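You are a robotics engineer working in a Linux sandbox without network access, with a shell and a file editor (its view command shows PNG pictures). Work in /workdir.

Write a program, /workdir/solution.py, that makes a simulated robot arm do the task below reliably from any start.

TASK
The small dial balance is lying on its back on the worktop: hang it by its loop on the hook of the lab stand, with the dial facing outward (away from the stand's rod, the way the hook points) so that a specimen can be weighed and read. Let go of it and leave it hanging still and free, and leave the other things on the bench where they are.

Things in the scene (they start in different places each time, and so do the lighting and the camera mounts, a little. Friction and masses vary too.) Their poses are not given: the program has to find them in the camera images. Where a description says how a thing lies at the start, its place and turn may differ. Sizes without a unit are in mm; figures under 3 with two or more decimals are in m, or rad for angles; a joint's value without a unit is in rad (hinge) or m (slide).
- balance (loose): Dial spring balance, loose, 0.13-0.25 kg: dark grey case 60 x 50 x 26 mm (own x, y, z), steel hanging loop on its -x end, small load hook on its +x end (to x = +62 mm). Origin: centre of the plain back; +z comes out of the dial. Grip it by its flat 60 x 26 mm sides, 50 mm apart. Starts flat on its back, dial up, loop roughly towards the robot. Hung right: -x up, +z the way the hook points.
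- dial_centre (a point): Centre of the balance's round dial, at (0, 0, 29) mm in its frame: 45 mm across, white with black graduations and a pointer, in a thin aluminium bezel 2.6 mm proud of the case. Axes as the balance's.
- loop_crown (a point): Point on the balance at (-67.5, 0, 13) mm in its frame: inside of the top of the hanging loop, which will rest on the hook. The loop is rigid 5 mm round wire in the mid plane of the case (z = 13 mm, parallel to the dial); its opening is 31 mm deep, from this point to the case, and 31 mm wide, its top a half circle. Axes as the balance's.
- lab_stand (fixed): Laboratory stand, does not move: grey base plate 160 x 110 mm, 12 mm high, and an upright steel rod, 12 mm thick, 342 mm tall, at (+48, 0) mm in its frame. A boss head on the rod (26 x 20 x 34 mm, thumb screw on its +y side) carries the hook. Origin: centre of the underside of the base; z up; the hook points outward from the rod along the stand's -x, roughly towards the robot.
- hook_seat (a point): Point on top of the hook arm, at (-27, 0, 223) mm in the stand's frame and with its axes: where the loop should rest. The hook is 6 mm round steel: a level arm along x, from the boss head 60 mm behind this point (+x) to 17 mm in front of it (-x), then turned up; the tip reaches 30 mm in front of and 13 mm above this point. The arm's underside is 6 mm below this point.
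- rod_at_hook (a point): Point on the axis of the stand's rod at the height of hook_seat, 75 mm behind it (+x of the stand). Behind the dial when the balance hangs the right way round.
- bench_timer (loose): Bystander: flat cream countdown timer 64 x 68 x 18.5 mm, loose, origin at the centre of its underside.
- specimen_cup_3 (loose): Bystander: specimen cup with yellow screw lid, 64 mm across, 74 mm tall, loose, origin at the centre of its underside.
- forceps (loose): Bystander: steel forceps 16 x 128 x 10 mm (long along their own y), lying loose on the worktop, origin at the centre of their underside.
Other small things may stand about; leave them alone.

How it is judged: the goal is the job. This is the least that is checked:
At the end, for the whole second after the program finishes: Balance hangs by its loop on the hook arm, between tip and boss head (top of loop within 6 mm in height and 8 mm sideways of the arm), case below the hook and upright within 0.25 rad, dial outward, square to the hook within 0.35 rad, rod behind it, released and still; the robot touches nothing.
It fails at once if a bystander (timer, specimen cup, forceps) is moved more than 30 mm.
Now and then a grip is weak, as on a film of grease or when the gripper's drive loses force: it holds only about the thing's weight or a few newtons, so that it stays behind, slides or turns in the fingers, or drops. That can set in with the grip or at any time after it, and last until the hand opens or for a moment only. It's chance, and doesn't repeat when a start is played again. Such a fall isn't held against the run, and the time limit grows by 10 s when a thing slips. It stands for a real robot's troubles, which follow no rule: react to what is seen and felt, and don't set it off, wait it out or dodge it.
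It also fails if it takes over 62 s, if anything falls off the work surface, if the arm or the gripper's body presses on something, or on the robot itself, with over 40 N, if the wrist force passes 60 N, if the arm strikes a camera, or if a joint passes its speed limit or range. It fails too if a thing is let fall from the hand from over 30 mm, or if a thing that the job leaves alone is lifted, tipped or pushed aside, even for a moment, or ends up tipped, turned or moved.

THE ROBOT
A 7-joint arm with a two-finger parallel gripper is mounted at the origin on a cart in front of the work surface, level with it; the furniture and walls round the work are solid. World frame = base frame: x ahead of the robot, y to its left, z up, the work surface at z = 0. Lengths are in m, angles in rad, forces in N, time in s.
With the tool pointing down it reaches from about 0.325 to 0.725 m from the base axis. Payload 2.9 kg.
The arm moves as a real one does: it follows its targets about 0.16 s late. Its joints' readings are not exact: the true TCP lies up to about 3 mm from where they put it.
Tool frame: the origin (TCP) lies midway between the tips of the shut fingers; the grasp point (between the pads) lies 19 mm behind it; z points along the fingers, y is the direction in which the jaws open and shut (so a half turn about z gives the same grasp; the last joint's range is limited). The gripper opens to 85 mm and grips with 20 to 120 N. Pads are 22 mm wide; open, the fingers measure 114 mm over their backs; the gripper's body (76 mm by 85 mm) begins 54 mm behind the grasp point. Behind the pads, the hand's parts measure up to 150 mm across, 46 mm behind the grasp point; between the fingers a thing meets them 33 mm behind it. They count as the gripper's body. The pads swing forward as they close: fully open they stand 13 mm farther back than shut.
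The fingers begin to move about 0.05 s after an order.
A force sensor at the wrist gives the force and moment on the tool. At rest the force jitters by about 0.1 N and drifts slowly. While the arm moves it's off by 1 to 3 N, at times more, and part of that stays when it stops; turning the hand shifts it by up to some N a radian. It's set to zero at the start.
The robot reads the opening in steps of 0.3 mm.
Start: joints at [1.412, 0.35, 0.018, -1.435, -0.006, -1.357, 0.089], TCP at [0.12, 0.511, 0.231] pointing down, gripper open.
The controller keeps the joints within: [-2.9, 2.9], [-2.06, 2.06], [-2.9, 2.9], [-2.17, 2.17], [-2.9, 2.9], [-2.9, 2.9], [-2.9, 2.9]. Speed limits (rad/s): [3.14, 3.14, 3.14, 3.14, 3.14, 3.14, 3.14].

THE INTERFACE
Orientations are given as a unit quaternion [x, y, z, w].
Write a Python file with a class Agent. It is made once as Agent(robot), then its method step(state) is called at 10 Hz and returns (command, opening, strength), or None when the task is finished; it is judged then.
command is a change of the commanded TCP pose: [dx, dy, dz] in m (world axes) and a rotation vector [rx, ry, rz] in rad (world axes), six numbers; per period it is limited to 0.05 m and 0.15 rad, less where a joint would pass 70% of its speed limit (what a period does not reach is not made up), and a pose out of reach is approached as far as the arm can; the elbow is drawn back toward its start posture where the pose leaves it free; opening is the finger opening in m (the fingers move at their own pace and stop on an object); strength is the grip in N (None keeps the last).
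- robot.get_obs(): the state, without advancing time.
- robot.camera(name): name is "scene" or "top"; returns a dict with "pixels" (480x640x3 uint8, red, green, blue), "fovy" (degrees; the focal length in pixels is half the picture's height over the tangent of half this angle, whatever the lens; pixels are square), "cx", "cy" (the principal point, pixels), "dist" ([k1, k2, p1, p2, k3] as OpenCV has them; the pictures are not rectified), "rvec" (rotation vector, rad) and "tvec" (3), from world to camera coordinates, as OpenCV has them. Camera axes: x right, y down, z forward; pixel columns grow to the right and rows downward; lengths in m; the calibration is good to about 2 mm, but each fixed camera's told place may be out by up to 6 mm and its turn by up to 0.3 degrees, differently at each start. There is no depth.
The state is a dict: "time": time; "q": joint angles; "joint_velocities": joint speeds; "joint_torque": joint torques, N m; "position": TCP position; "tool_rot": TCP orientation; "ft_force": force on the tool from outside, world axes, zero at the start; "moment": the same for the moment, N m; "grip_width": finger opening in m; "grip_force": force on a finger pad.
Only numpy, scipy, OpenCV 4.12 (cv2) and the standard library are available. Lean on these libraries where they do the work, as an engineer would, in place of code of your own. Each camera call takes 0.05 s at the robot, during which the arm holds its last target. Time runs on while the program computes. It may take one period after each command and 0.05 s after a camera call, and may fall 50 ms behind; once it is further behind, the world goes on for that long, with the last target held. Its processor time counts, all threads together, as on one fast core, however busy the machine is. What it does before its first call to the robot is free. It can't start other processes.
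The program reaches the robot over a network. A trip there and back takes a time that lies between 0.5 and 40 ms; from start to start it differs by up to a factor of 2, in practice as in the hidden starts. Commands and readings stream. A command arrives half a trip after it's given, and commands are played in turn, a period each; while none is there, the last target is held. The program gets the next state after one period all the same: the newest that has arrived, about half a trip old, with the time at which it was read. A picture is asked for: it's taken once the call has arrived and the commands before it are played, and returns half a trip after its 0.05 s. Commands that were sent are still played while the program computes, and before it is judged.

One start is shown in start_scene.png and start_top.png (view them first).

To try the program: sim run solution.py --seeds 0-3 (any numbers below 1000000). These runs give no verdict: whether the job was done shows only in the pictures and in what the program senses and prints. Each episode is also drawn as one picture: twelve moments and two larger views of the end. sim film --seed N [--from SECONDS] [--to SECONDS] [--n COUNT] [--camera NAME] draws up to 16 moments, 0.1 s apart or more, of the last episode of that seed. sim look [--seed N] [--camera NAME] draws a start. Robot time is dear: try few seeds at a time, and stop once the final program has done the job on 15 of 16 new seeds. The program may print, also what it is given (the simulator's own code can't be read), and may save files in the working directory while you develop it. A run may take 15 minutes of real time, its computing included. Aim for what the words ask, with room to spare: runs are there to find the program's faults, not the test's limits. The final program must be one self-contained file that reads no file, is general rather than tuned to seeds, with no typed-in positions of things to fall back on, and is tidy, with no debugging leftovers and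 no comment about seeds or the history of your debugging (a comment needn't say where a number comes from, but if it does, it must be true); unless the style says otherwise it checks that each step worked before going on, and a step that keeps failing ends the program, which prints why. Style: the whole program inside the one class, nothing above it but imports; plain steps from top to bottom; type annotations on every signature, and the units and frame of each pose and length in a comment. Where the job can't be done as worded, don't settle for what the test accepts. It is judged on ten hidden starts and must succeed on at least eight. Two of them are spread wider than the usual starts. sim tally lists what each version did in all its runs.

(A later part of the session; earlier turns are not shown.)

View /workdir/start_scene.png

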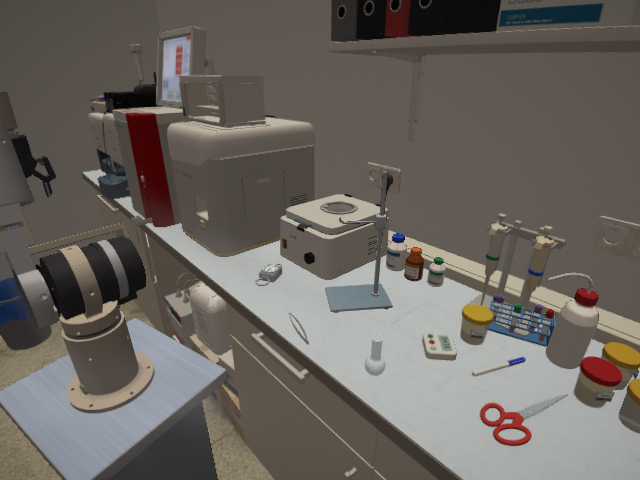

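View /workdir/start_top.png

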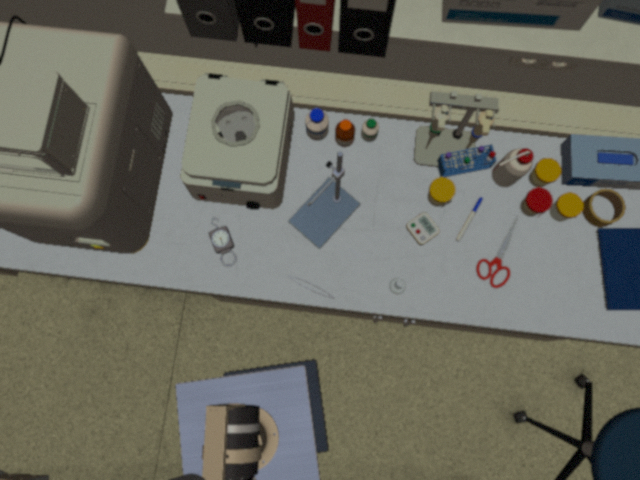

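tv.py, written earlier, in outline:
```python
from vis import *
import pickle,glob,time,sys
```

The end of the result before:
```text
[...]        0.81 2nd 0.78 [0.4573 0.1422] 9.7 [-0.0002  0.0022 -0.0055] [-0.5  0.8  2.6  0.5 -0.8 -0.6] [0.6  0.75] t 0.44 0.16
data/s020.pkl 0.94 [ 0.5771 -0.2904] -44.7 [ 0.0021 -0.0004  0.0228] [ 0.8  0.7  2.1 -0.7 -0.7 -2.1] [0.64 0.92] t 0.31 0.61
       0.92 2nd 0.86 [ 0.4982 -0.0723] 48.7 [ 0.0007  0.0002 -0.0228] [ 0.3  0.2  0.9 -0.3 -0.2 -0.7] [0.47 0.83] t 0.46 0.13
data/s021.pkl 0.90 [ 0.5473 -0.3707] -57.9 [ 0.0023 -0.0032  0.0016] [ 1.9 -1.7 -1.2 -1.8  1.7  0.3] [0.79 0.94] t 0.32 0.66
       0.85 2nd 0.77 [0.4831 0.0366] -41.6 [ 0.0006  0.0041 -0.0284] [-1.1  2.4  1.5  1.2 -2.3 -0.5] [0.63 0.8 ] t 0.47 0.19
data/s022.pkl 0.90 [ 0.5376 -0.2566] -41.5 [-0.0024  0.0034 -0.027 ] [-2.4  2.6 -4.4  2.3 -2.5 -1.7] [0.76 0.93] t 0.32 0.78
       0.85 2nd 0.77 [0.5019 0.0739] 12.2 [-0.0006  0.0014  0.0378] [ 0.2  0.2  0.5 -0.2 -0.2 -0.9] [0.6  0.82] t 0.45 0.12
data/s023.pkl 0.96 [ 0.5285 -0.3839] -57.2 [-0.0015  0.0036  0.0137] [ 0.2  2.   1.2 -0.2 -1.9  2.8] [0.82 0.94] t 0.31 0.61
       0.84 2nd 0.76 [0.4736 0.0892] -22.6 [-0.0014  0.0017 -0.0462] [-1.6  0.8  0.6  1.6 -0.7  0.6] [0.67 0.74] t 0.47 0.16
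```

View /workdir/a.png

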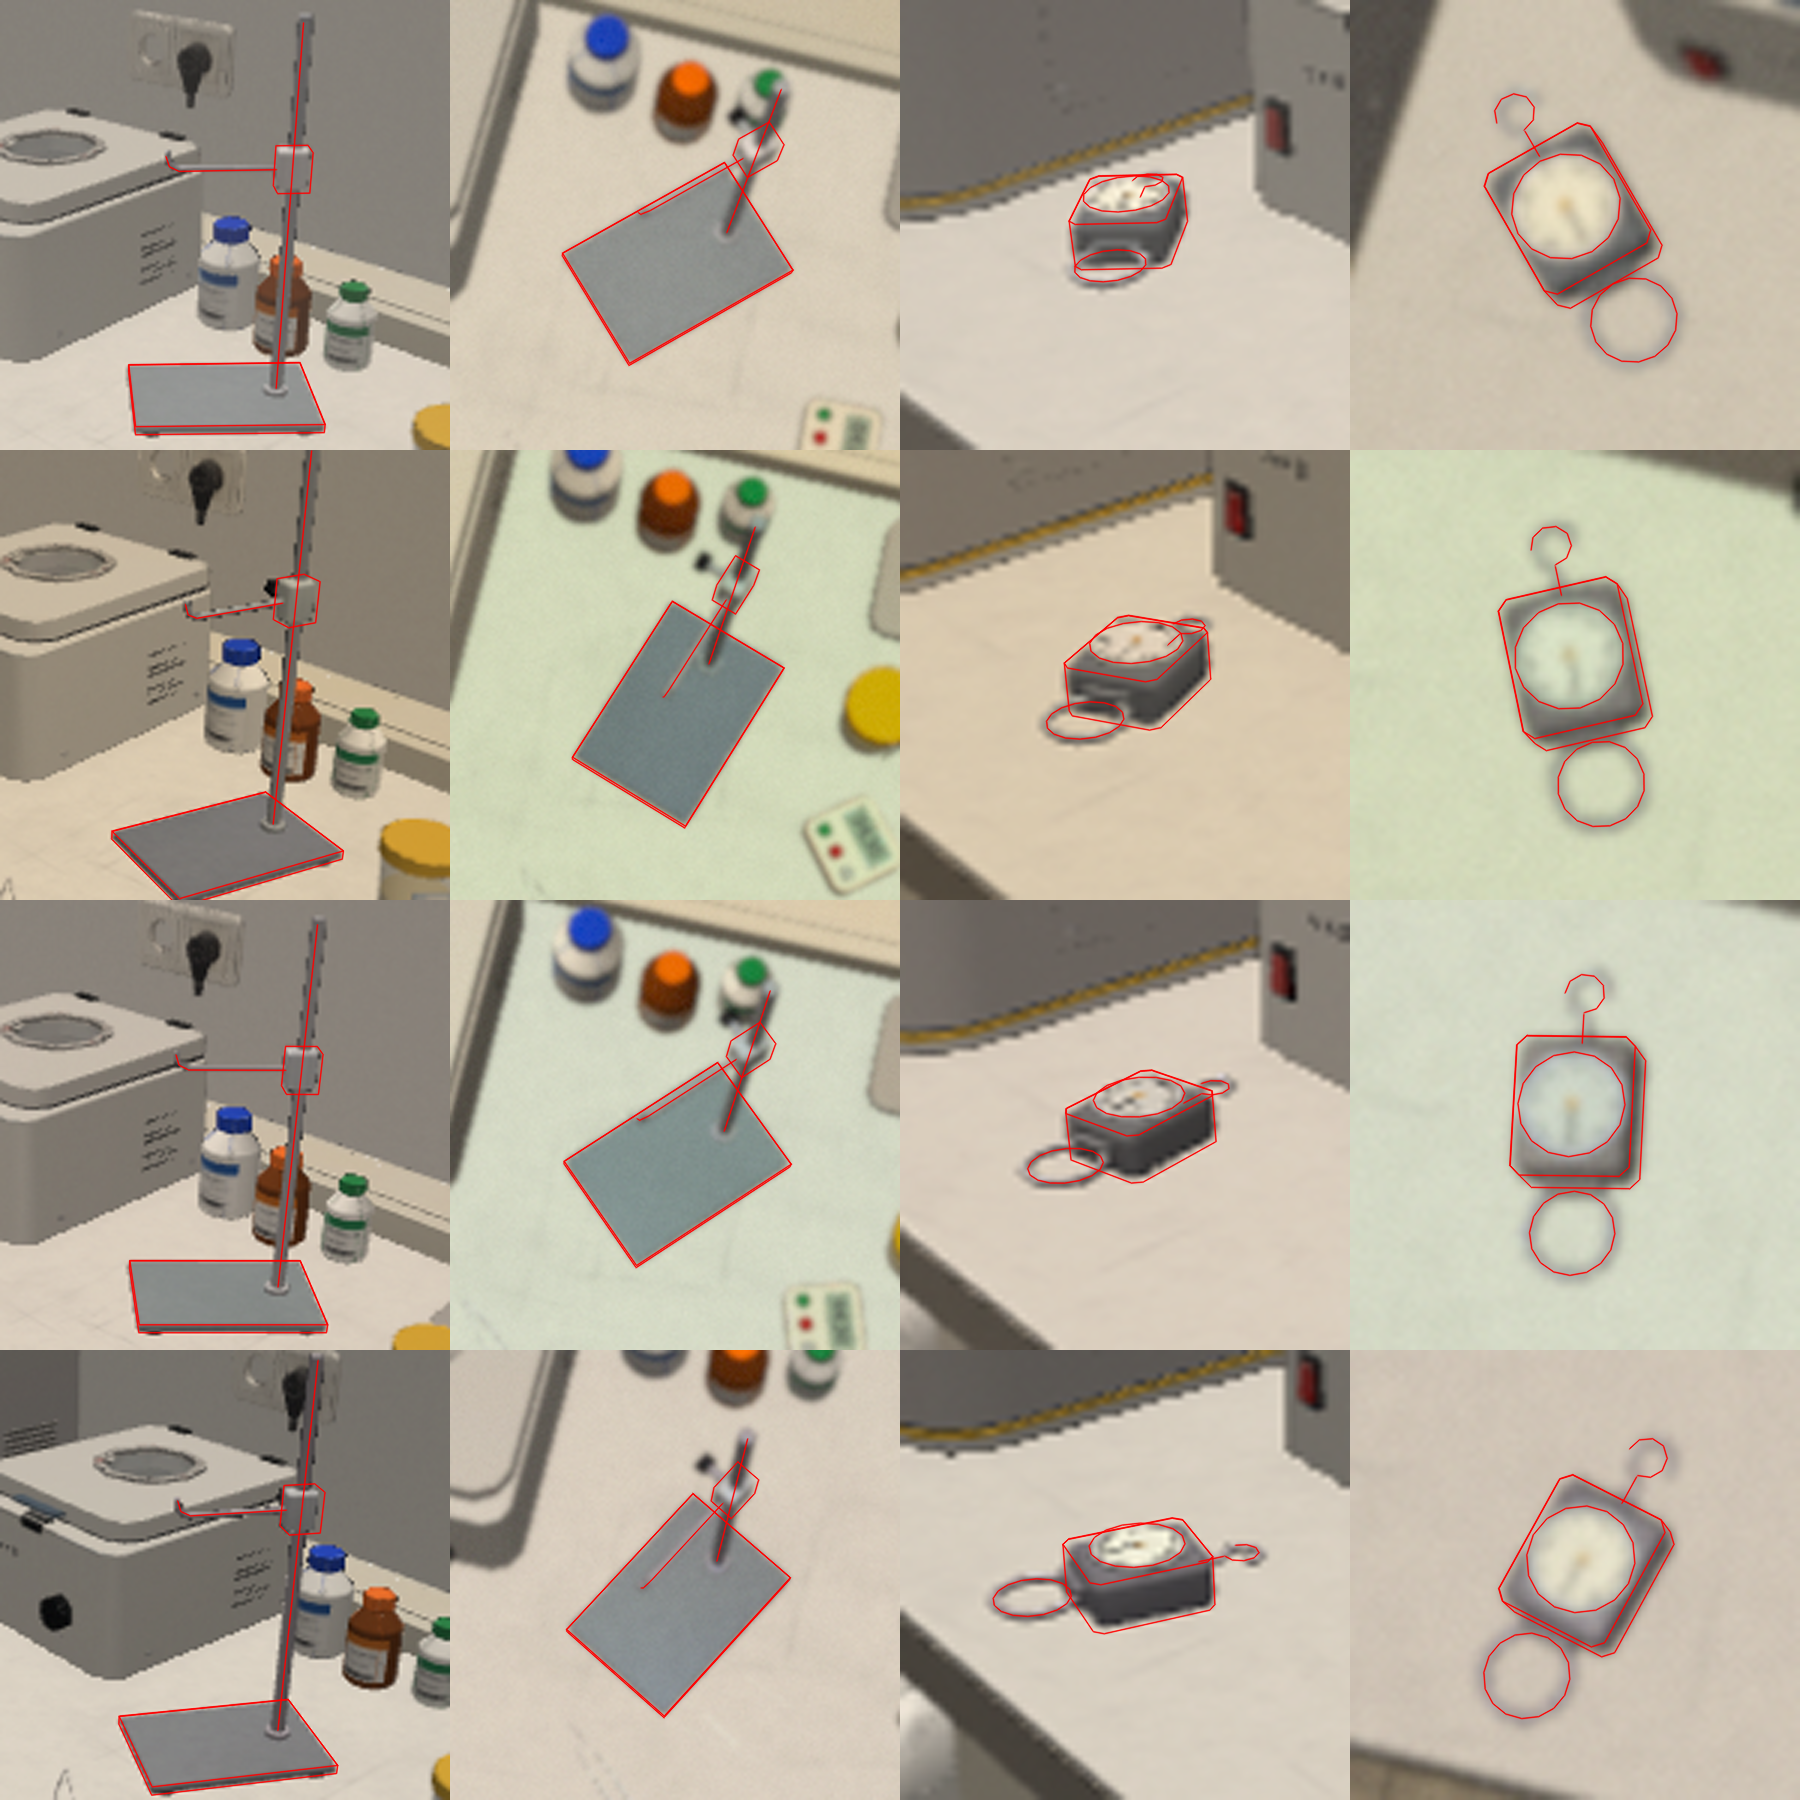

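```bash
cd /workdir; cat > dev1.py <<'E'
#VIS
import pickle
class Agent(Agent):
    TILT=np.radians(42)
    def __init__(self, robot):
        super().__init__(robot); self.steps=self.run(); self.log=[]; self.pics={}; self.opening=.085; self.tag=''
    def step(self,state):
        self.state=state; self.log.append((self.tag,state))
        c=next(self.steps,None)
        if c is None: pickle.dump((self.log,self.pics,self.shift,self.S),open('data/run%d.pkl'%(self.S[0,3]*1e4),'wb'));print('run%d'%(self.S[0,3]*1e4))
        return c
    def look(self,tag):
        sh={n:[self.robot.camera(n) for _ in range(k)] for n,k in (('scene',1),('top',2))}
        self.pics[tag]=(self.state,sh,self.hand)
        return {n:self.make_view(n,s) for n,s in sh.items()}
    def tool_pose(self,hand):
        R=Rotation.from_euler('ZY',[hand[3],-hand[4]])*Rotation.from_euler('XZ',[np.pi,hand[5]])
        return self.frame(hand[:3]+R.apply([0,0,.019]),R.as_rotvec())
    def delta(self,a,b): return np.r_[b[:3,3]-a[:3,3],Rotation.from_matrix(b[:3,:3]@a[:3,:3].T).as_rotvec()]
    def meas(self): return self.frame(self.state['position'],Rotation.from_quat(self.state['tool_rot']).as_rotvec())
    def wait(self,t):
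        for _ in range(round(t*10)): yield np.zeros(6),self.opening,60
    def move(self,goal,speed=.25):
        goal=np.array(goal,float);a=self.hand;d=goal-a
        n=int(max(np.linalg.norm(d[:3])/speed,np.hypot(d[5]-d[3],d[4])/.9,abs(d[3])/.7,.3)*10)+1
        for u in (1-np.cos(np.linspace(0,np.pi,n+1)[1:]))/2:
            h=a+u*d;c=self.delta(self.tool_pose(self.hand),self.tool_pose(h));self.hand=h
            yield c,self.opening,60
    def settle(self,tag):
        yield from self.wait(.4)
        e=self.delta(self.meas(),self.tool_pose(self.hand))
        print(tag,'%.1f'%self.state['time'],self.state['q'].round(2),(e*1e3).round(1),self.state['ft_force'].round(1),self.state['grip_width'],self.state['grip_force']);self.tag=tag
        if np.abs(e[:3]).max()>.002 or np.abs(e[3:]).max()>.01:
            yield e,self.opening,60
            yield from self.wait(.4)
    def fb(self,V):
        b=self.search(V['top'],self.balance_model,[.75,.45,.45,1.05],.02,34,np.radians(np.arange(-180,180,10)))[0]
        pl=lambda x:self.frame((b[1]+x[0],b[2]+x[1],0),(0,0,b[3]+x[2]))
        x,sh,m=self.fit(V,self.balance_model,pl,[.03,.03,.3],.002);print('bal',b[0],pl(x)[:2,3],b[3]+x[2],m);return pl(x),b[3]+x[2]
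    def run(a):
        V=a.look('start')
        b=a.search(V['top'],a.stand_model[:2],[.6,.6],.012,44,np.radians(np.arange(-130,50,6)))[0]
        pl=lambda x:a.frame((b[1]+x[0],b[2]+x[1],0),(0,0,b[3]+x[2]))
        x,sh,m=a.fit(V,a.stand_model,pl,[.03,.03,.3],.004,(6,3));a.S=S=pl(x);sy=b[3]+x[2]
        for n,s in zip(a.BLUR,sh):a.shift[n]+=s
        V={n:a.make_view(n,s) for n,s in a.pics['start'][1].items()}
        B,by=a.fb(V)
        M=a.meas();a.hand=np.r_[M[:3,3]-.019*M[:3,2],np.arctan2(M[1,0],M[0,0]),0,0]
        G=a.apply(B,[-.003,0,.022]);lean=.2
        ax=a.tool_pose(np.r_[G,by,lean,0])[:3,2]
        yield from a.move([.34,.2,.2,(a.hand[3]+2*by)/3,0,0],.35)
        a.opening=.075
        yield from a.move(np.r_[G-.07*ax,by,lean,0]);yield from a.settle('above')
        yield from a.move(np.r_[G,by,lean,0],.1);yield from a.settle('at')
        a.opening=0;yield from a.wait(.4);yield from a.settle('grip')
        yield from a.move(a.hand+[0,0,.025,0,0,0],.1)
        hd=np.radians(-65)
        yield from a.move([.455,-.04,a.hand[2],hd,lean,0],.15)
        yield from a.move(a.hand-[0,0,.025,0,0,0],.05);yield from a.settle('down')
        a.opening=.075;yield from a.wait(.4)
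        yield from a.move(a.hand+[0,0,.06,0,0,0],.15)
        yield from a.move([.44,0,.11,hd,a.TILT,-np.pi]);yield from a.settle('look')
        B,by=a.fb(a.look('staged'))
        G=a.apply(B,[.011,0,.024]);ax=a.tool_pose(np.r_[G,by,a.TILT,0])[:3,2]
        yield from a.move(np.r_[G-.05*ax,by,a.TILT,-np.pi])
        yield from a.move(np.r_[G,by,a.TILT,-np.pi],.08);yield from a.settle('at2')
        a.opening=0;yield from a.wait(.4);yield from a.settle('grip2');a.look('grip2')
        yield from a.move(a.hand+[0,0,.06,0,0,0],.12)
        yield from a.move(np.r_[a.hand[:2],.15,by,np.pi/2-a.TILT,0]);yield from a.settle('rolled');a.look('rolled')
        def at(x,z): return np.r_[a.apply(S,[x-.011,0,z-.063]),sy,np.pi/2-a.TILT,0]
        yield from a.move(at(-.08,.231),.15);yield from a.settle('pre');a.look('pre')
        yield from a.move(at(-.053,.230),.03)
        yield from a.move(at(-.04,.222),.03)
        yield from a.move(at(-.027,.215),.03);yield from a.settle('in');a.look('in')
        yield from a.wait(.3)
        f0=a.state['ft_force']
        for i in range(50):
            h=a.hand-[0,0,.0003,0,0,0];c=h-a.hand;a.hand=h
            yield c,a.opening,60
            f=a.state['ft_force']-f0;print(i,a.state['position'][2].round(4),f.round(2))
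            if f[2]>1.5:break
        for i in range(5):
            yield from a.wait(.1);print((a.state['ft_force']-f0).round(2))
        a.look('contact')
        w=a.state['grip_width']
        for i in range(10):
            a.opening=w+.001*i;yield from a.wait(.1);print(a.state['grip_width'],(a.state['ft_force']-f0).round(2))
        a.opening=.08;yield from a.wait(.4)
        ax=a.tool_pose(a.hand)[:3,2]
        yield from a.move(a.hand-np.r_[.06*ax,0,0,0],.06);yield from a.settle('out')
        for i in range(12):
            a.look('end%d'%i)
        yield from a.wait(.1)
E
cat vis.py dev1.py > d.py; sim run d.py --seeds 0
```

```text
seed 0: stopped at 0.21 s: the program stopped with an error, or used up its computing time (0.21 s)
  peaks (forces smoothed over 0.04 s; joint_speed as a share of its limit): {'wrist_N': 0.01, 'joint_speed': 0.0}
  printed:
    Traceback (most recent call last):
      File "/workdir/d.py", line 157, in step
        c=next(self.steps,None)
      File "/workdir/d.py", line 189, in run
        V=a.look('start')
      File "/workdir/d.py", line 162, in look
        self.pics[tag]=(self.state,sh,self.hand)
                                      ^^^^^^^^^
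    AttributeError: 'Agent' object has no attribute 'hand'
1 run
```

```bash
cd /workdir; sed -i "s/self.tag=''$/self.tag=''; self.hand=None/" dev1.py; cat vis.py dev1.py > d.py; sim run d.py --seeds 0
```

```text
seed 0: stopped at 19.63 s: the force at the wrist passed 60 N (19.63 s, 2.26 s of it while the program computed)
  peaks (forces smoothed over 0.04 s; joint_speed as a share of its limit): {'wrist_N': 74.74, 'joint_speed': 0.72}
  printed:
    bal 0.8428500294685364 [0.54408929 0.10026151] 0.5421274035208766 [np.float64(0.5604853555556555), np.float64(0.7965029998928342)]
    above 4.3 [ 0.41  0.49 -0.25 -1.72  0.27 -0.77 -0.53] [ 0.8 -0.4 -0.2 -2.5 -1.7 -1.2] [ 0.2 -0.2 -0.4] 0.075141 0.0
    at 5.5 [ 0.33  0.59 -0.14 -1.75  0.25 -0.62 -0.51] [-0.3  0.4 -0.2 -1.2 -0.5  0.8] [ 0.3 -0.1  0.3] 0.075141 0.0
    grip 6.3 [ 0.31  0.59 -0.11 -1.76  0.22 -0.62 -0.48] [-0.9  0.7  1.  -1.  -2.2 10.3] [-0.3 -0.1  9.5] 0.048708 65.29648303985596
    down 10.7 [ 0.52  0.61 -0.5  -1.92  0.15 -0.61  1.11] [  1.3   0.6   0.2   4.3  -5.  -10.8] [-0.2 -0.3  2.3] 0.048708 64.49844717979431
    look 16.1 [ 0.71  0.41 -0.22 -2.15 -0.89 -0.89 -0.82] [-1.  -0.6 -1.7  2.  -1.6  1.6] [-0.3  0.1 -0.3] 0.075141 0.0
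    bal 0.6743884682655334 [ 0.45964258 -0.03675929] 1.988561009752536 [np.float64(0.6003606065153625), np.float64(0.6152755475736353)]
seed 0 drawn, picture: /workdir/pics/film_32_0.png
1 run
```

View /workdir/pics/film_32_0.png

```bash
cd /workdir; sim film --seed 0 --from 6 --to 19.6 --n 12 --camera top
```

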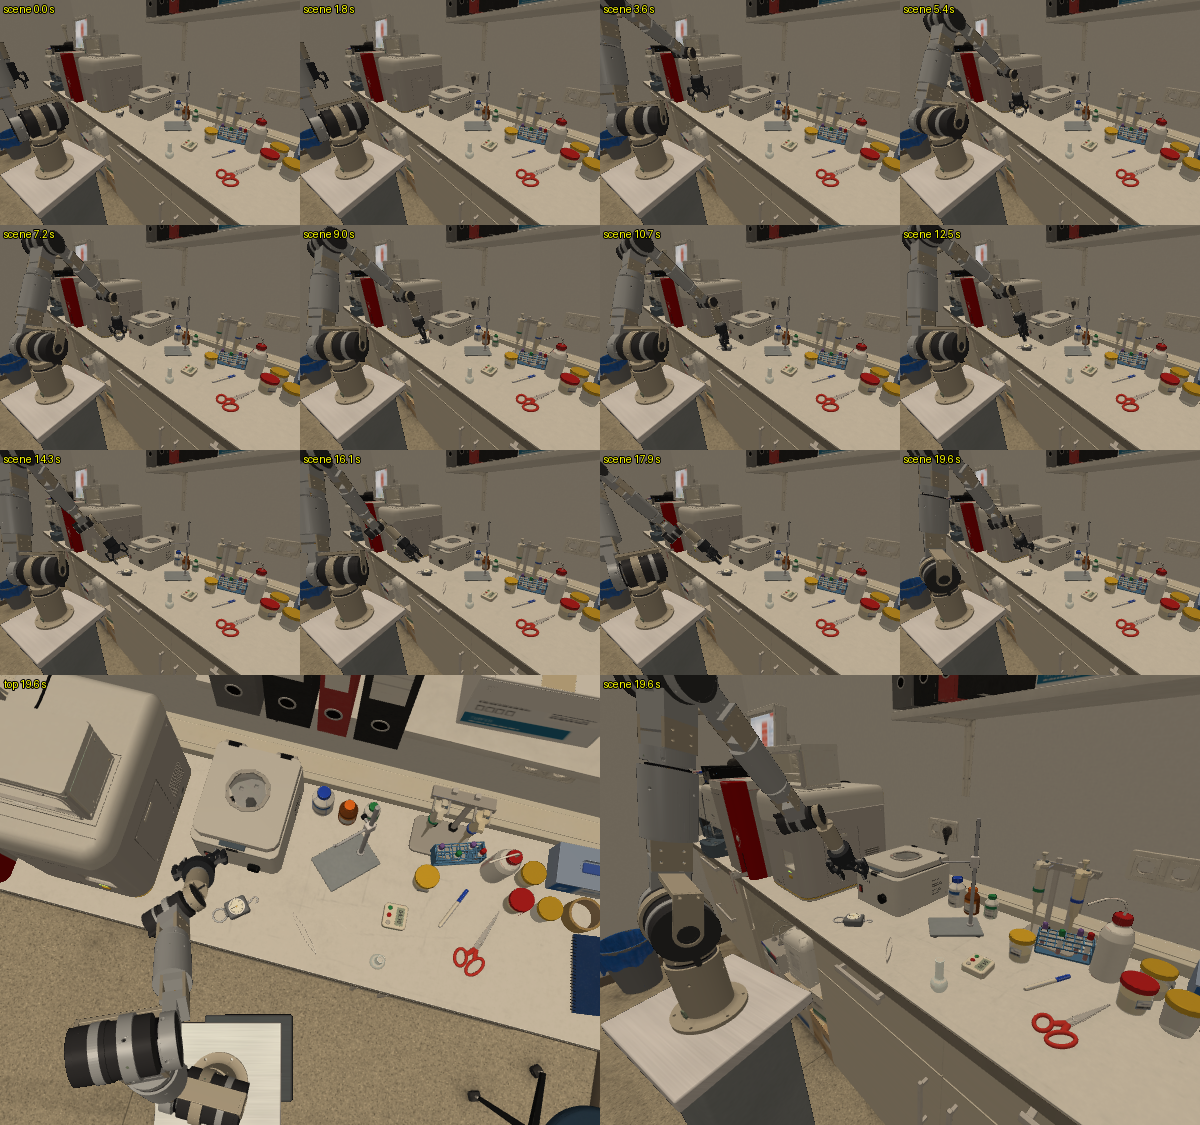

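```text
picture: /workdir/pics/part_0_0.png
```

```bash
cd /workdir; sed -i "s/a.move(\[.44,0,.11,hd/a.move([.41,.06,.11,hd/; s/-.003,0,.022/-.003,0,.024/; s/print('bal',b\[0\],pl(x)\[:2,3\],b\[3\]+x\[2\],m);/&assert np.cos(b[3]+x[2])>0;/" dev1.py; cat vis.py dev1.py > d.py; sim run d.py --seeds 0
```

```text
seed 0: ran (39.73 s, 2.02 s of it while the program computed)
  peaks (forces smoothed over 0.04 s; joint_speed as a share of its limit): {'wrist_N': 43.71, 'joint_speed': 0.42}
  printed:
    bal 0.8428500294685364 [0.54408929 0.10026151] 0.5421274035208766 [np.float64(0.5604853555556555), np.float64(0.7965029998928342)]
    above 4.3 [ 0.41  0.48 -0.25 -1.72  0.27 -0.78 -0.53] [ 0.8 -0.4 -0.2 -2.5 -1.7 -1.2] [ 0.4 -0.   0.1] 0.075141 0.0
    at 5.5 [ 0.33  0.59 -0.14 -1.75  0.25 -0.63 -0.51] [-0.3  0.4 -0.2 -1.3 -0.4  0.9] [ 0.2 -0.1  0.1] 0.075141 0.0
    grip 6.3 [ 0.31  0.59 -0.11 -1.76  0.22 -0.62 -0.48] [-1.   0.7  1.  -1.  -2.1 10.2] [-0.3 -0.   9.2] 0.048708 65.36530494689941
    down 10.6 [ 0.53  0.61 -0.5  -1.92  0.13 -0.62  1.12] [  0.2   0.4  -2.2  11.2  -5.3 -20.8] [-6.3 -0.1 23. ] 0.048411 67.98147082328796
    look 16.0 [ 0.83  0.41 -0.15 -2.14 -0.81 -1.   -0.72] [ 0.6 -0.9  0.9  7.1  5.4  6. ] [-0.3  0.3 -0.4] 0.075141 0.0
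    bal 0.8719027638435364 [ 0.45779275 -0.03859946] -1.1020110950355884 [np.float64(0.643907919888395), np.float64(0.775999868932401)]
    at2 18.2 [ 0.83  0.75 -0.55 -2.16 -0.97 -0.46 -0.7 ] [-0.1  0.5  0.7  3.4  7.6 15. ] [-0.3 -0.3 -0.3] 0.075141 0.0
    grip2 19.5 [ 0.86  0.76 -0.58 -2.16 -0.94 -0.43 -0.74] [ 0.8 -0.6 -0.1  2.4  0.1 -2.9] [ 2.4 -0.4  4.4] 0.048708 64.05456155858701
    rolled 24.1 [ 1.27  0.99 -1.17 -1.96  0.08 -0.56  1.43] [-0.  -0.4 -1.1  4.7 -0.5  1. ] [ 0.3 -0.5 -0.9] 0.048708 63.531083792913705
    pre 26.4 [ 0.61  0.82 -0.98 -1.85 -0.16 -0.25  1.18] [ 1.3 -0.7  0.7  1.5 -4.2 -1.2] [ 0.  -0.8 -1.1] 0.048708 63.53506477433257
    in 29.1 [ 0.43  0.85 -0.9  -1.77 -0.19 -0.21  1.15] [ 1.7  1.1  0.1  2.5 -4.1  0.8] [-0.5 -0.7 -0.7] 0.048708 63.539199557562824
    0 0.1387 [ 0.23  0.09 -0.09]
    1 0.1385 [0.18 0.32 0.07]
    2 0.1382 [ 0.14  0.39 -0.12]
    3 0.1379 [0.29 0.46 0.04]
    4 0.1375 [0.34 0.13 0.13]
    5 0.1372 [0.41 0.19 0.24]
    6 0.1369 [0.37 0.21 0.23]
    7 0.1366 [0.47 0.25 0.03]
    8 0.1363 [0.35 0.15 0.05]
    9 0.136 [ 0.42 -0.07  0.1 ]
    10 0.1356 [0.36 0.1  0.22]
    11 0.1356 [0.38 0.38 0.3 ]
    12 0.1356 [0.41 0.13 0.41]
    13 0.1354 [0.21 0.06 0.44]
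    14 0.1352 [0.29 0.04 0.36]
    15 0.135 [0.43 0.26 0.34]
    16 0.1347 [0.53 0.24 0.13]
    17 0.1345 [0.45 0.08 0.19]
    18 0.1342 [0.47 0.17 0.34]
    19 0.134 [0.25 0.09 0.64]
    20 0.1339 [0.23 0.43 1.28]
    21 0.1338 [0.1  0.54 2.2 ]
    [-0.04  0.64  3.11]
    [-0.14  0.59  3.8 ]
    [0.01 0.68 4.54]
    [0.42 0.45 5.64]
    [0.71 0.09 6.14]
    0.048708 [0.96 0.19 7.32]
    0.049599000000000004 [ 0.82 -0.42  6.55]
    0.05049 [0.35 0.28 1.8 ]
    0.051678 [0.28 0.04 1.63]
    0.052569000000000005 [-0.03  0.2   1.67]
    0.053757 [0.1  0.19 1.63]
    0.054648 [0.13 0.27 1.72]
    0.055539000000000005 [0.03 0.16 1.59]
    0.056727 [0.2  0.17 1.6 ]
    0.057618 [0.17 0.31 1.63]
    out 35.3 [ 0.59  0.79 -0.98 -1.82 -0.17 -0.29  1.15] [-0.1 -2.1  0.   1.7 -2.3 -3.6] [-0.  -0.5  0.3] 0.079893 0.0
    run5893
seed 0 drawn, picture: /workdir/pics/film_33_0.png
1 run
```

```bash
cd /workdir; cat > sh.py <<'E'
from tv import *
log,pics,shift,S=pickle.load(open(sys.argv[1],'rb'))
a=Agent(None);a.shift=shift
def crop(v,P,size,z):
    c=a.project(v,np.eye(4),[P])[0].astype(int)-size//2
    im=cv2.resize(v['image'][c[1]:c[1]+size,c[0]:c[0]+size],None,fx=z,fy=z,interpolation=cv2.INTER_CUBIC)
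    return (im*1.4).clip(0,255).astype(np.uint8)
ims=[]
for t in ['grip2','rolled','pre','in','contact','end0','end2','end4']:
    st,sh,h=pics[t];P=st['position']+[0,0,.03] if t[0]!='e' else a.apply(S,[-.027,0,.17])
    ims.append(np.vstack([crop(a.make_view(n,sh[n]),P,90,5) for n in sh]))
cv2.imwrite('a.png',np.vstack([np.hstack(ims[:4]),np.hstack(ims[4:])])[...,::-1])
for t,s in log:
    if 5<s['time']<11.5: print(t,round(s['time'],1),s['position'],s['ft_force'].round(1),s['grip_width'])
E
python3 sh.py data/run5893.pkl
```

View /workdir/a.png

View /workdir/pics/film_33_0.png

```text
above 5.1 [0.5438 0.0984 0.0148] [ 0.3 -0.5 -0.8] 0.075141
above 5.2 [0.5446 0.0993 0.0092] [-0.1 -0.8 -0.4] 0.075141
above 5.3 [0.5449 0.1002 0.0069] [ 0.2 -0.4 -0.1] 0.075141
above 5.4 [0.545  0.1006 0.0061] [0.2 0.2 0. ] 0.075141
above 5.5 [0.545  0.1003 0.0055] [ 0.2 -0.1  0.1] 0.075141
at 5.6 [0.5449 0.1001 0.0049] [ 0.3 -0.1 -0.1] 0.071577
at 5.7 [0.5447 0.1    0.0044] [ 0.4 -0.1  0.1] 0.057321000000000004
at 5.8 [0.5461 0.1001 0.0044] [-0.3 -1.1 18.1] 0.048708
at 5.9 [0.5458 0.1    0.0044] [ 0.2 -0.2  9.5] 0.048708
at 6.0 [0.5457 0.1    0.0044] [-0.4 -0.1  9.5] 0.048708
at 6.1 [0.5457 0.1    0.0044] [-0.4 -0.1  9.2] 0.048708
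at 6.2 [0.5458 0.1    0.0044] [-0.3 -0.   9.2] 0.048708
at 6.3 [0.5457 0.1    0.0044] [-0.3 -0.   9.2] 0.048708
grip 6.4 [0.5457 0.1    0.0044] [ 0.5 -0.1  7.8] 0.048708
grip 6.5 [0.5457 0.1    0.0044] [1.1 0.3 5.1] 0.048708
grip 6.6 [0.5447 0.1001 0.0041] [ 0.6 -0.2  1.1] 0.049599000000000004
grip 6.7 [0.543  0.1003 0.004 ] [ 0.1  0.  -0.5] 0.049896
grip 6.8 [0.5429 0.1004 0.0046] [ 0.1 -0.  -0.9] 0.049896
grip 6.9 [0.5431 0.1006 0.0055] [-0.1  0.2 -0.9] 0.049896
grip 7.0 [0.5442 0.1005 0.0084] [ 0.9  0.  -1.3] 0.048411
grip 7.1 [0.5426 0.1002 0.0132] [ 0.4  0.1 -1.1] 0.048411
grip 7.2 [0.5414 0.0998 0.0201] [-0.3  0.2 -1.1] 0.048411
grip 7.3 [0.5428 0.1    0.0267] [ 0.5 -0.2 -1.1] 0.048411
grip 7.4 [0.5431 0.0999 0.0297] [ 0.5 -0.1 -1.2] 0.048411
grip 7.5 [0.5434 0.0997 0.0311] [ 0.4  0.1 -1.5] 0.048411
grip 7.6 [0.5436 0.0983 0.0327] [ 1.1  0.5 -1.3] 0.048411
grip 7.7 [0.5417 0.0946 0.0329] [-0.1  0.1 -1.4] 0.048411
grip 7.8 [0.5392 0.0901 0.0329] [ 0.3  0.3 -1.3] 0.048411
grip 7.9 [0.536  0.0845 0.033 ] [ 0.6  0.5 -0.8] 0.048411
grip 8.0 [0.5323 0.0779 0.0329] [-0.1 -0.2 -1.3] 0.048411
grip 8.1 [0.5281 0.0706 0.033 ] [ 0.4  0.6 -1.4] 0.048411
grip 8.2 [0.5234 0.0625 0.033 ] [-0.3  0.3 -1.2] 0.048411
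grip 8.3 [0.5186 0.0539 0.0339] [ 0.5 -0.2 -1.3] 0.048411
grip 8.4 [0.5139 0.0453 0.0354] [-0.1 -1.1 -1.3] 0.048411
grip 8.5 [0.5088 0.0364 0.0366] [-0.3 -0.6 -0.8] 0.048411
grip 8.6 [0.5038 0.0273 0.0367] [ 0.4 -0.7 -2. ] 0.048411
grip 8.7 [0.4989 0.0181 0.0368] [ 0.6 -1.  -1.7] 0.048411
grip 8.8 [0.4933 0.0091 0.0366] [ 1.5 -0.6 -1.3] 0.048411
grip 8.9 [0.4879 0.0004 0.0365] [-0.  -0.6 -2. ] 0.048411
grip 9.0 [ 0.4827 -0.0077  0.0363] [ 0.2 -1.4 -0.5] 0.048411
grip 9.1 [ 0.478  -0.0152  0.0363] [-0.  -1.2 -0.9] 0.048411
grip 9.2 [ 0.4737 -0.022   0.0362] [ 0.1 -0.8 -1.2] 0.048411
grip 9.3 [ 0.47   -0.0278  0.0361] [ 0.2 -0.7 -0.8] 0.048411
grip 9.4 [ 0.467  -0.0323  0.0361] [ 0.1 -0.8 -1.2] 0.048411
grip 9.5 [ 0.4649 -0.0347  0.036 ] [ 0.7 -1.  -0.9] 0.048411
grip 9.6 [ 0.4626 -0.0369  0.0355] [ 0.4 -0.6 -1.2] 0.048411
grip 9.7 [ 0.4601 -0.0406  0.0351] [ 0.1 -1.6 -0.4] 0.048411
grip 9.8 [ 0.4577 -0.0429  0.0329] [ 0.2 -1.  -0.9] 0.048411
grip 9.9 [ 0.4563 -0.0436  0.0288] [-0.1 -0.8 -0.8] 0.048411
grip 10.0 [ 0.4562 -0.0436  0.0233] [-0.6 -0.7 -1.1] 0.048411
grip 10.1 [ 0.456  -0.0437  0.0173] [ 0.  -0.3 -1.3] 0.048411
grip 10.2 [ 0.4559 -0.0436  0.0121] [ 0.1 -0.5 -1.4] 0.048411
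grip 10.3 [ 0.4558 -0.0437  0.0088] [-0.1 -1.2 -1.4] 0.048411
grip 10.4 [ 0.4559 -0.0437  0.0076] [-2.3  0.5  7. ] 0.048411
grip 10.5 [ 0.456  -0.0437  0.0075] [-6.3  0.1 22.4] 0.048411
grip 10.6 [ 0.4564 -0.0438  0.0076] [-6.3 -0.1 23. ] 0.048411
down 10.7 [ 0.4565 -0.0438  0.0075] [-8.   0.2 28.9] 0.048411
down 10.8 [ 0.4565 -0.0438  0.0074] [-11.7   2.9  37.5] 0.048411
down 10.9 [ 0.4564 -0.0438  0.0073] [-13.1   4.   40.5] 0.048411
down 11.0 [ 0.4564 -0.0438  0.0073] [-13.5   4.   41.3] 0.048411
down 11.1 [ 0.4564 -0.0438  0.0073] [-13.8   4.1  41.3] 0.048411
down 11.2 [ 0.4568 -0.0429  0.0054] [-0.2 -4.4  2.1] 0.051975
down 11.3 [ 0.4564 -0.0425  0.0032] [ 0.7 -0.6 -1.2] 0.066528
down 11.4 [ 0.4553 -0.0433  0.0024] [-0.5 -0.8 -0.4] 0.07484400000000001
down 11.5 [ 0.4551 -0.0435  0.0026] [-0.  -0.7 -0.4] 0.075141
```

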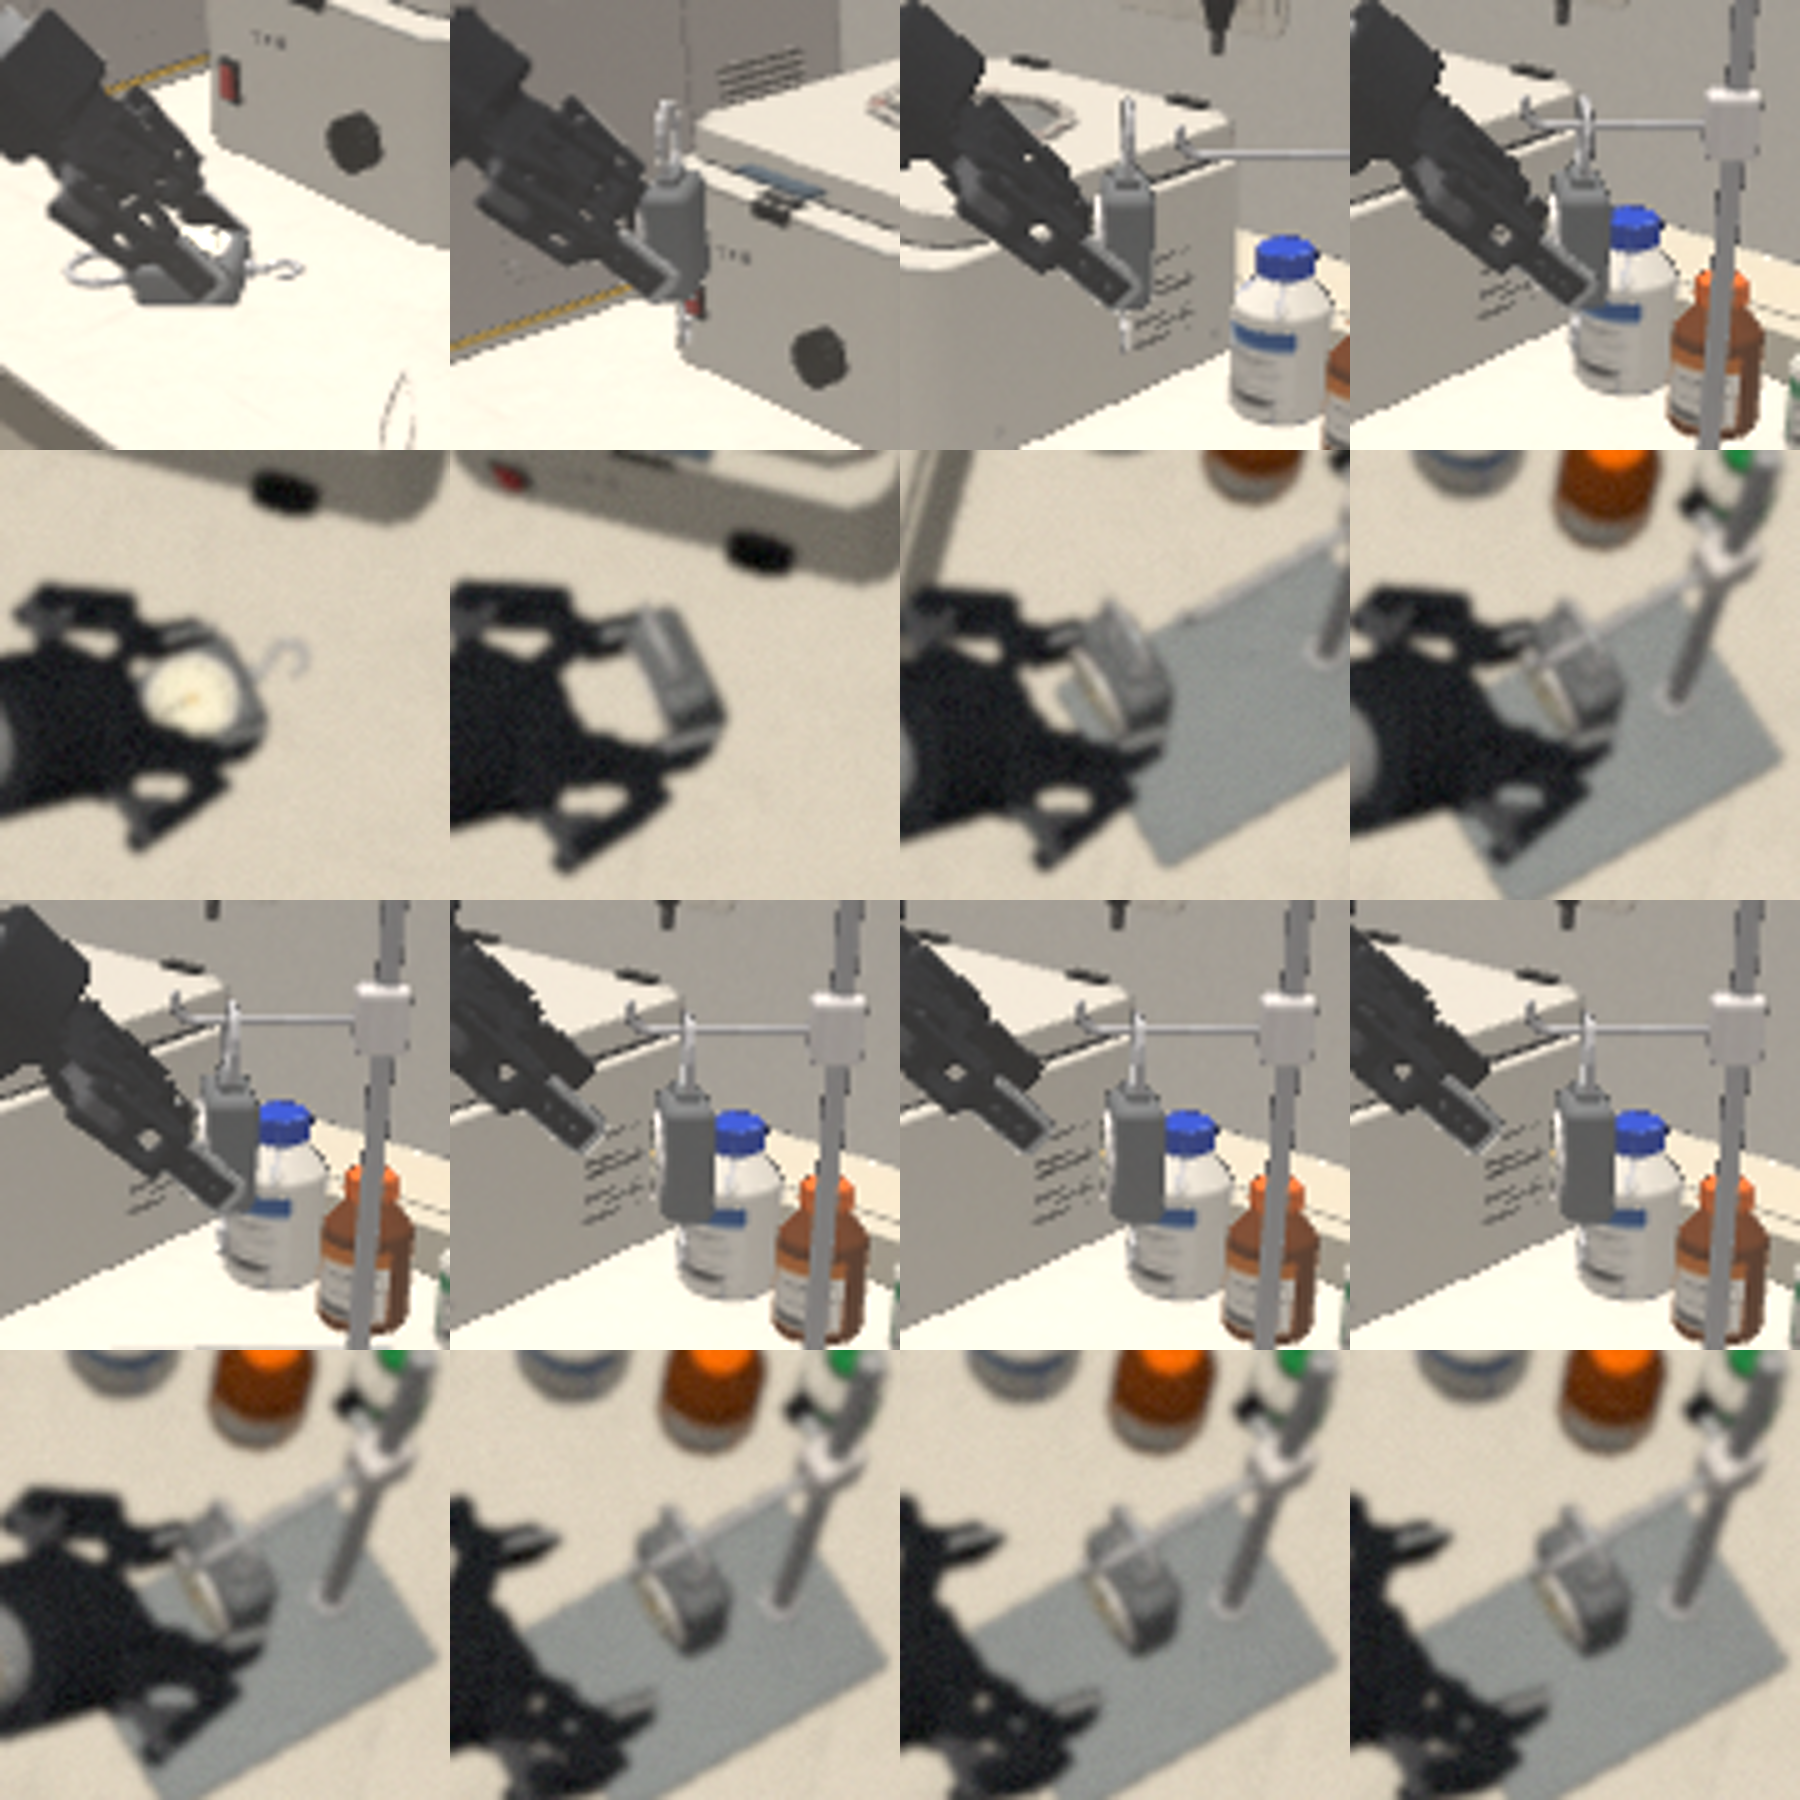

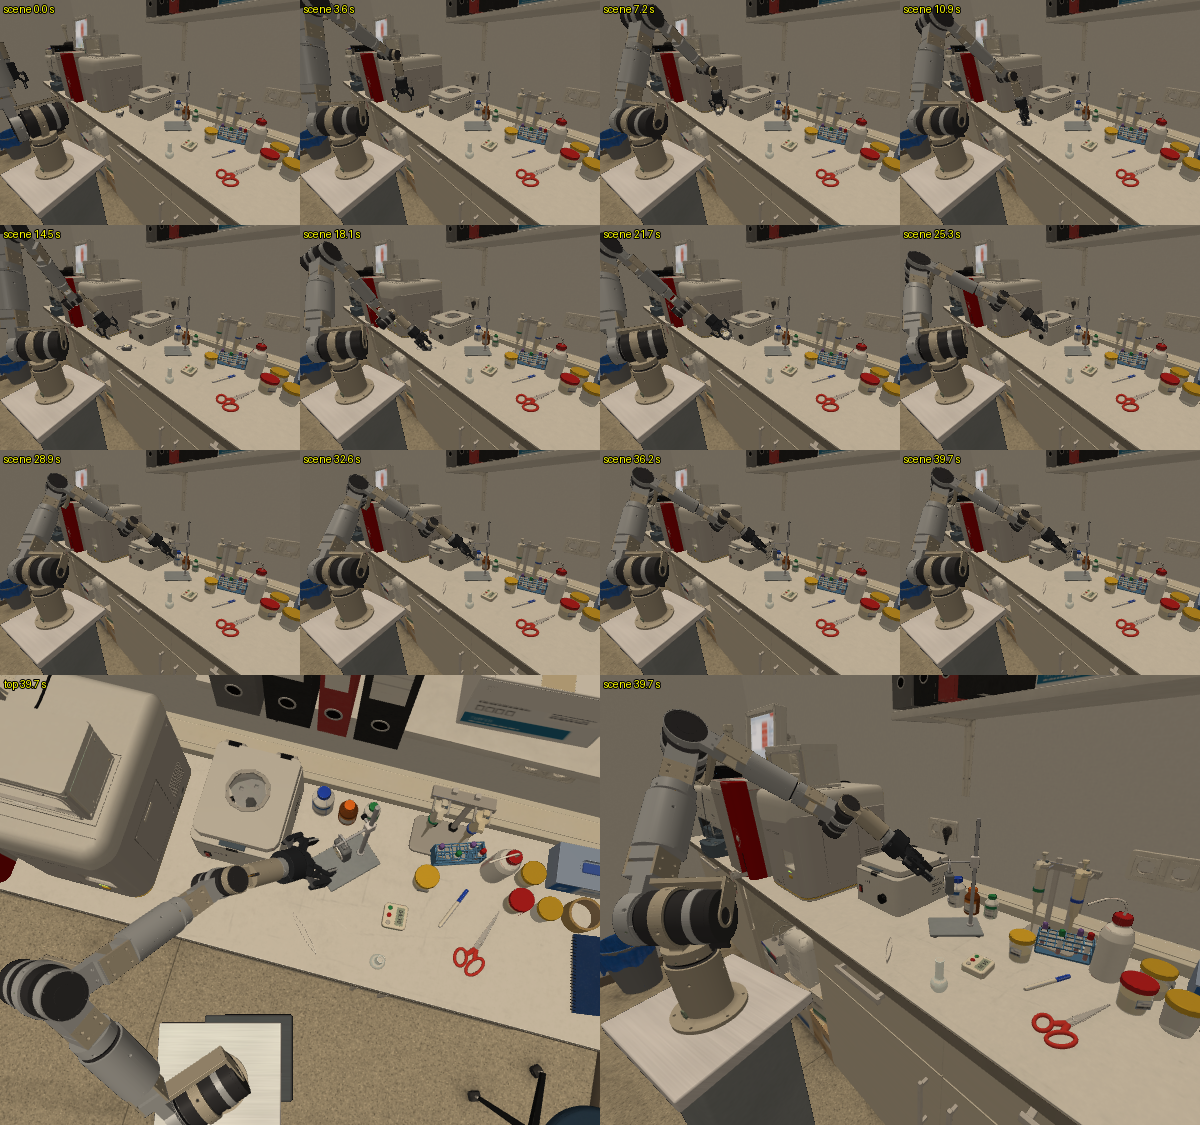

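```bash
cd /workdir; cat > sh2.py <<'E'
from tv import *
log,pics,shift,S=pickle.load(open('data/run5893.pkl','rb'))
a=Agent(None);a.shift=shift
print([(round(s['time'],1),round(s['grip_force'],1)) for t,s in log if 6.3<s['time']<7.3])
prev=None
for i in range(12):
    st,sh,h=pics['end%d'%i];v=a.make_view('scene',sh['scene']);c=a.project(v,S,[[-.027,0,.16]])[0].astype(int)
    im=v['image'][c[1]-28:c[1]+28,c[0]-10:c[0]+14].mean(2)
    if prev is not None: d=np.abs(im-prev);print(st['time'],d.max().round(1),(d>5).sum(),d.mean().round(2))
    prev=im
for n in('scene','top'):
  i0=pics['start'][1][n][0]['pixels'].astype(float);i1=pics['pre'][1][n][0]['pixels'].astype(float);print(n,np.median(i1/(i0+.1)))
fs=sorted(glob.glob('data/s*.pkl'))[:6]
for g,bt,bs in[(1,1,.5),(1,1.3,.35),(1,1.6,.7),(2.2,1,.5),(2.2,1.3,.35),(2.2,1.6,.7)]:
  ms=[]
  for f in fs:
    d=pickle.load(open(f,'rb'));a=Agent(None);a.BLUR={'scene':bs,'top':bt}
    V={n:a.make_view(n,d[n]) for n in a.BLUR}
    b=a.search(V['top'],a.balance_model,[.75,.45,.45,1.05],.02,34,np.radians(np.arange(-50,60,10)))[0]
    for v in V.values(): v['image']=(v['image']/200)**g*200
    pl=lambda x:a.frame((b[1]+x[0],b[2]+x[1],0),(0,0,b[3]+x[2]))
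    ms.append(a.fit(V,a.balance_model,pl,[.03,.03,.3],.004)[2])
  print(g,bt,bs,np.mean(ms,0))
E
OMP_NUM_THREADS=1 python3 sh2.py
```

```text
[(6.4, 65.4), (6.5, 64.9), (6.6, 20.9), (6.7, 9.5), (6.8, 9.1), (6.9, 8.8), (7.0, 65.1), (7.1, 65.1), (7.2, 65.1), (7.3, 65.1)]
35.7833 2.3 0 0.33
35.7833 1.7 0 0.35
35.7833 1.7 0 0.35
35.7833 1.7 0 0.35
35.7833 2.0 0 0.35
35.7833 1.7 0 0.35
35.7833 1.7 0 0.34
35.7833 2.0 0 0.34
35.7833 1.7 0 0.33
35.7833 1.7 0 0.34
35.7833 1.7 0 0.34
scene 1.0177404295051355
top 1.0424155283968368
1 1 0.5 [0.5931 0.8126]
1 1.3 0.35 [0.5669 0.7951]
1 1.6 0.7 [0.6086 0.7454]
2.2 1 0.5 [0.563  0.7704]
2.2 1.3 0.35 [0.5455 0.7495]
2.2 1.6 0.7 [0.5617 0.6944]
```

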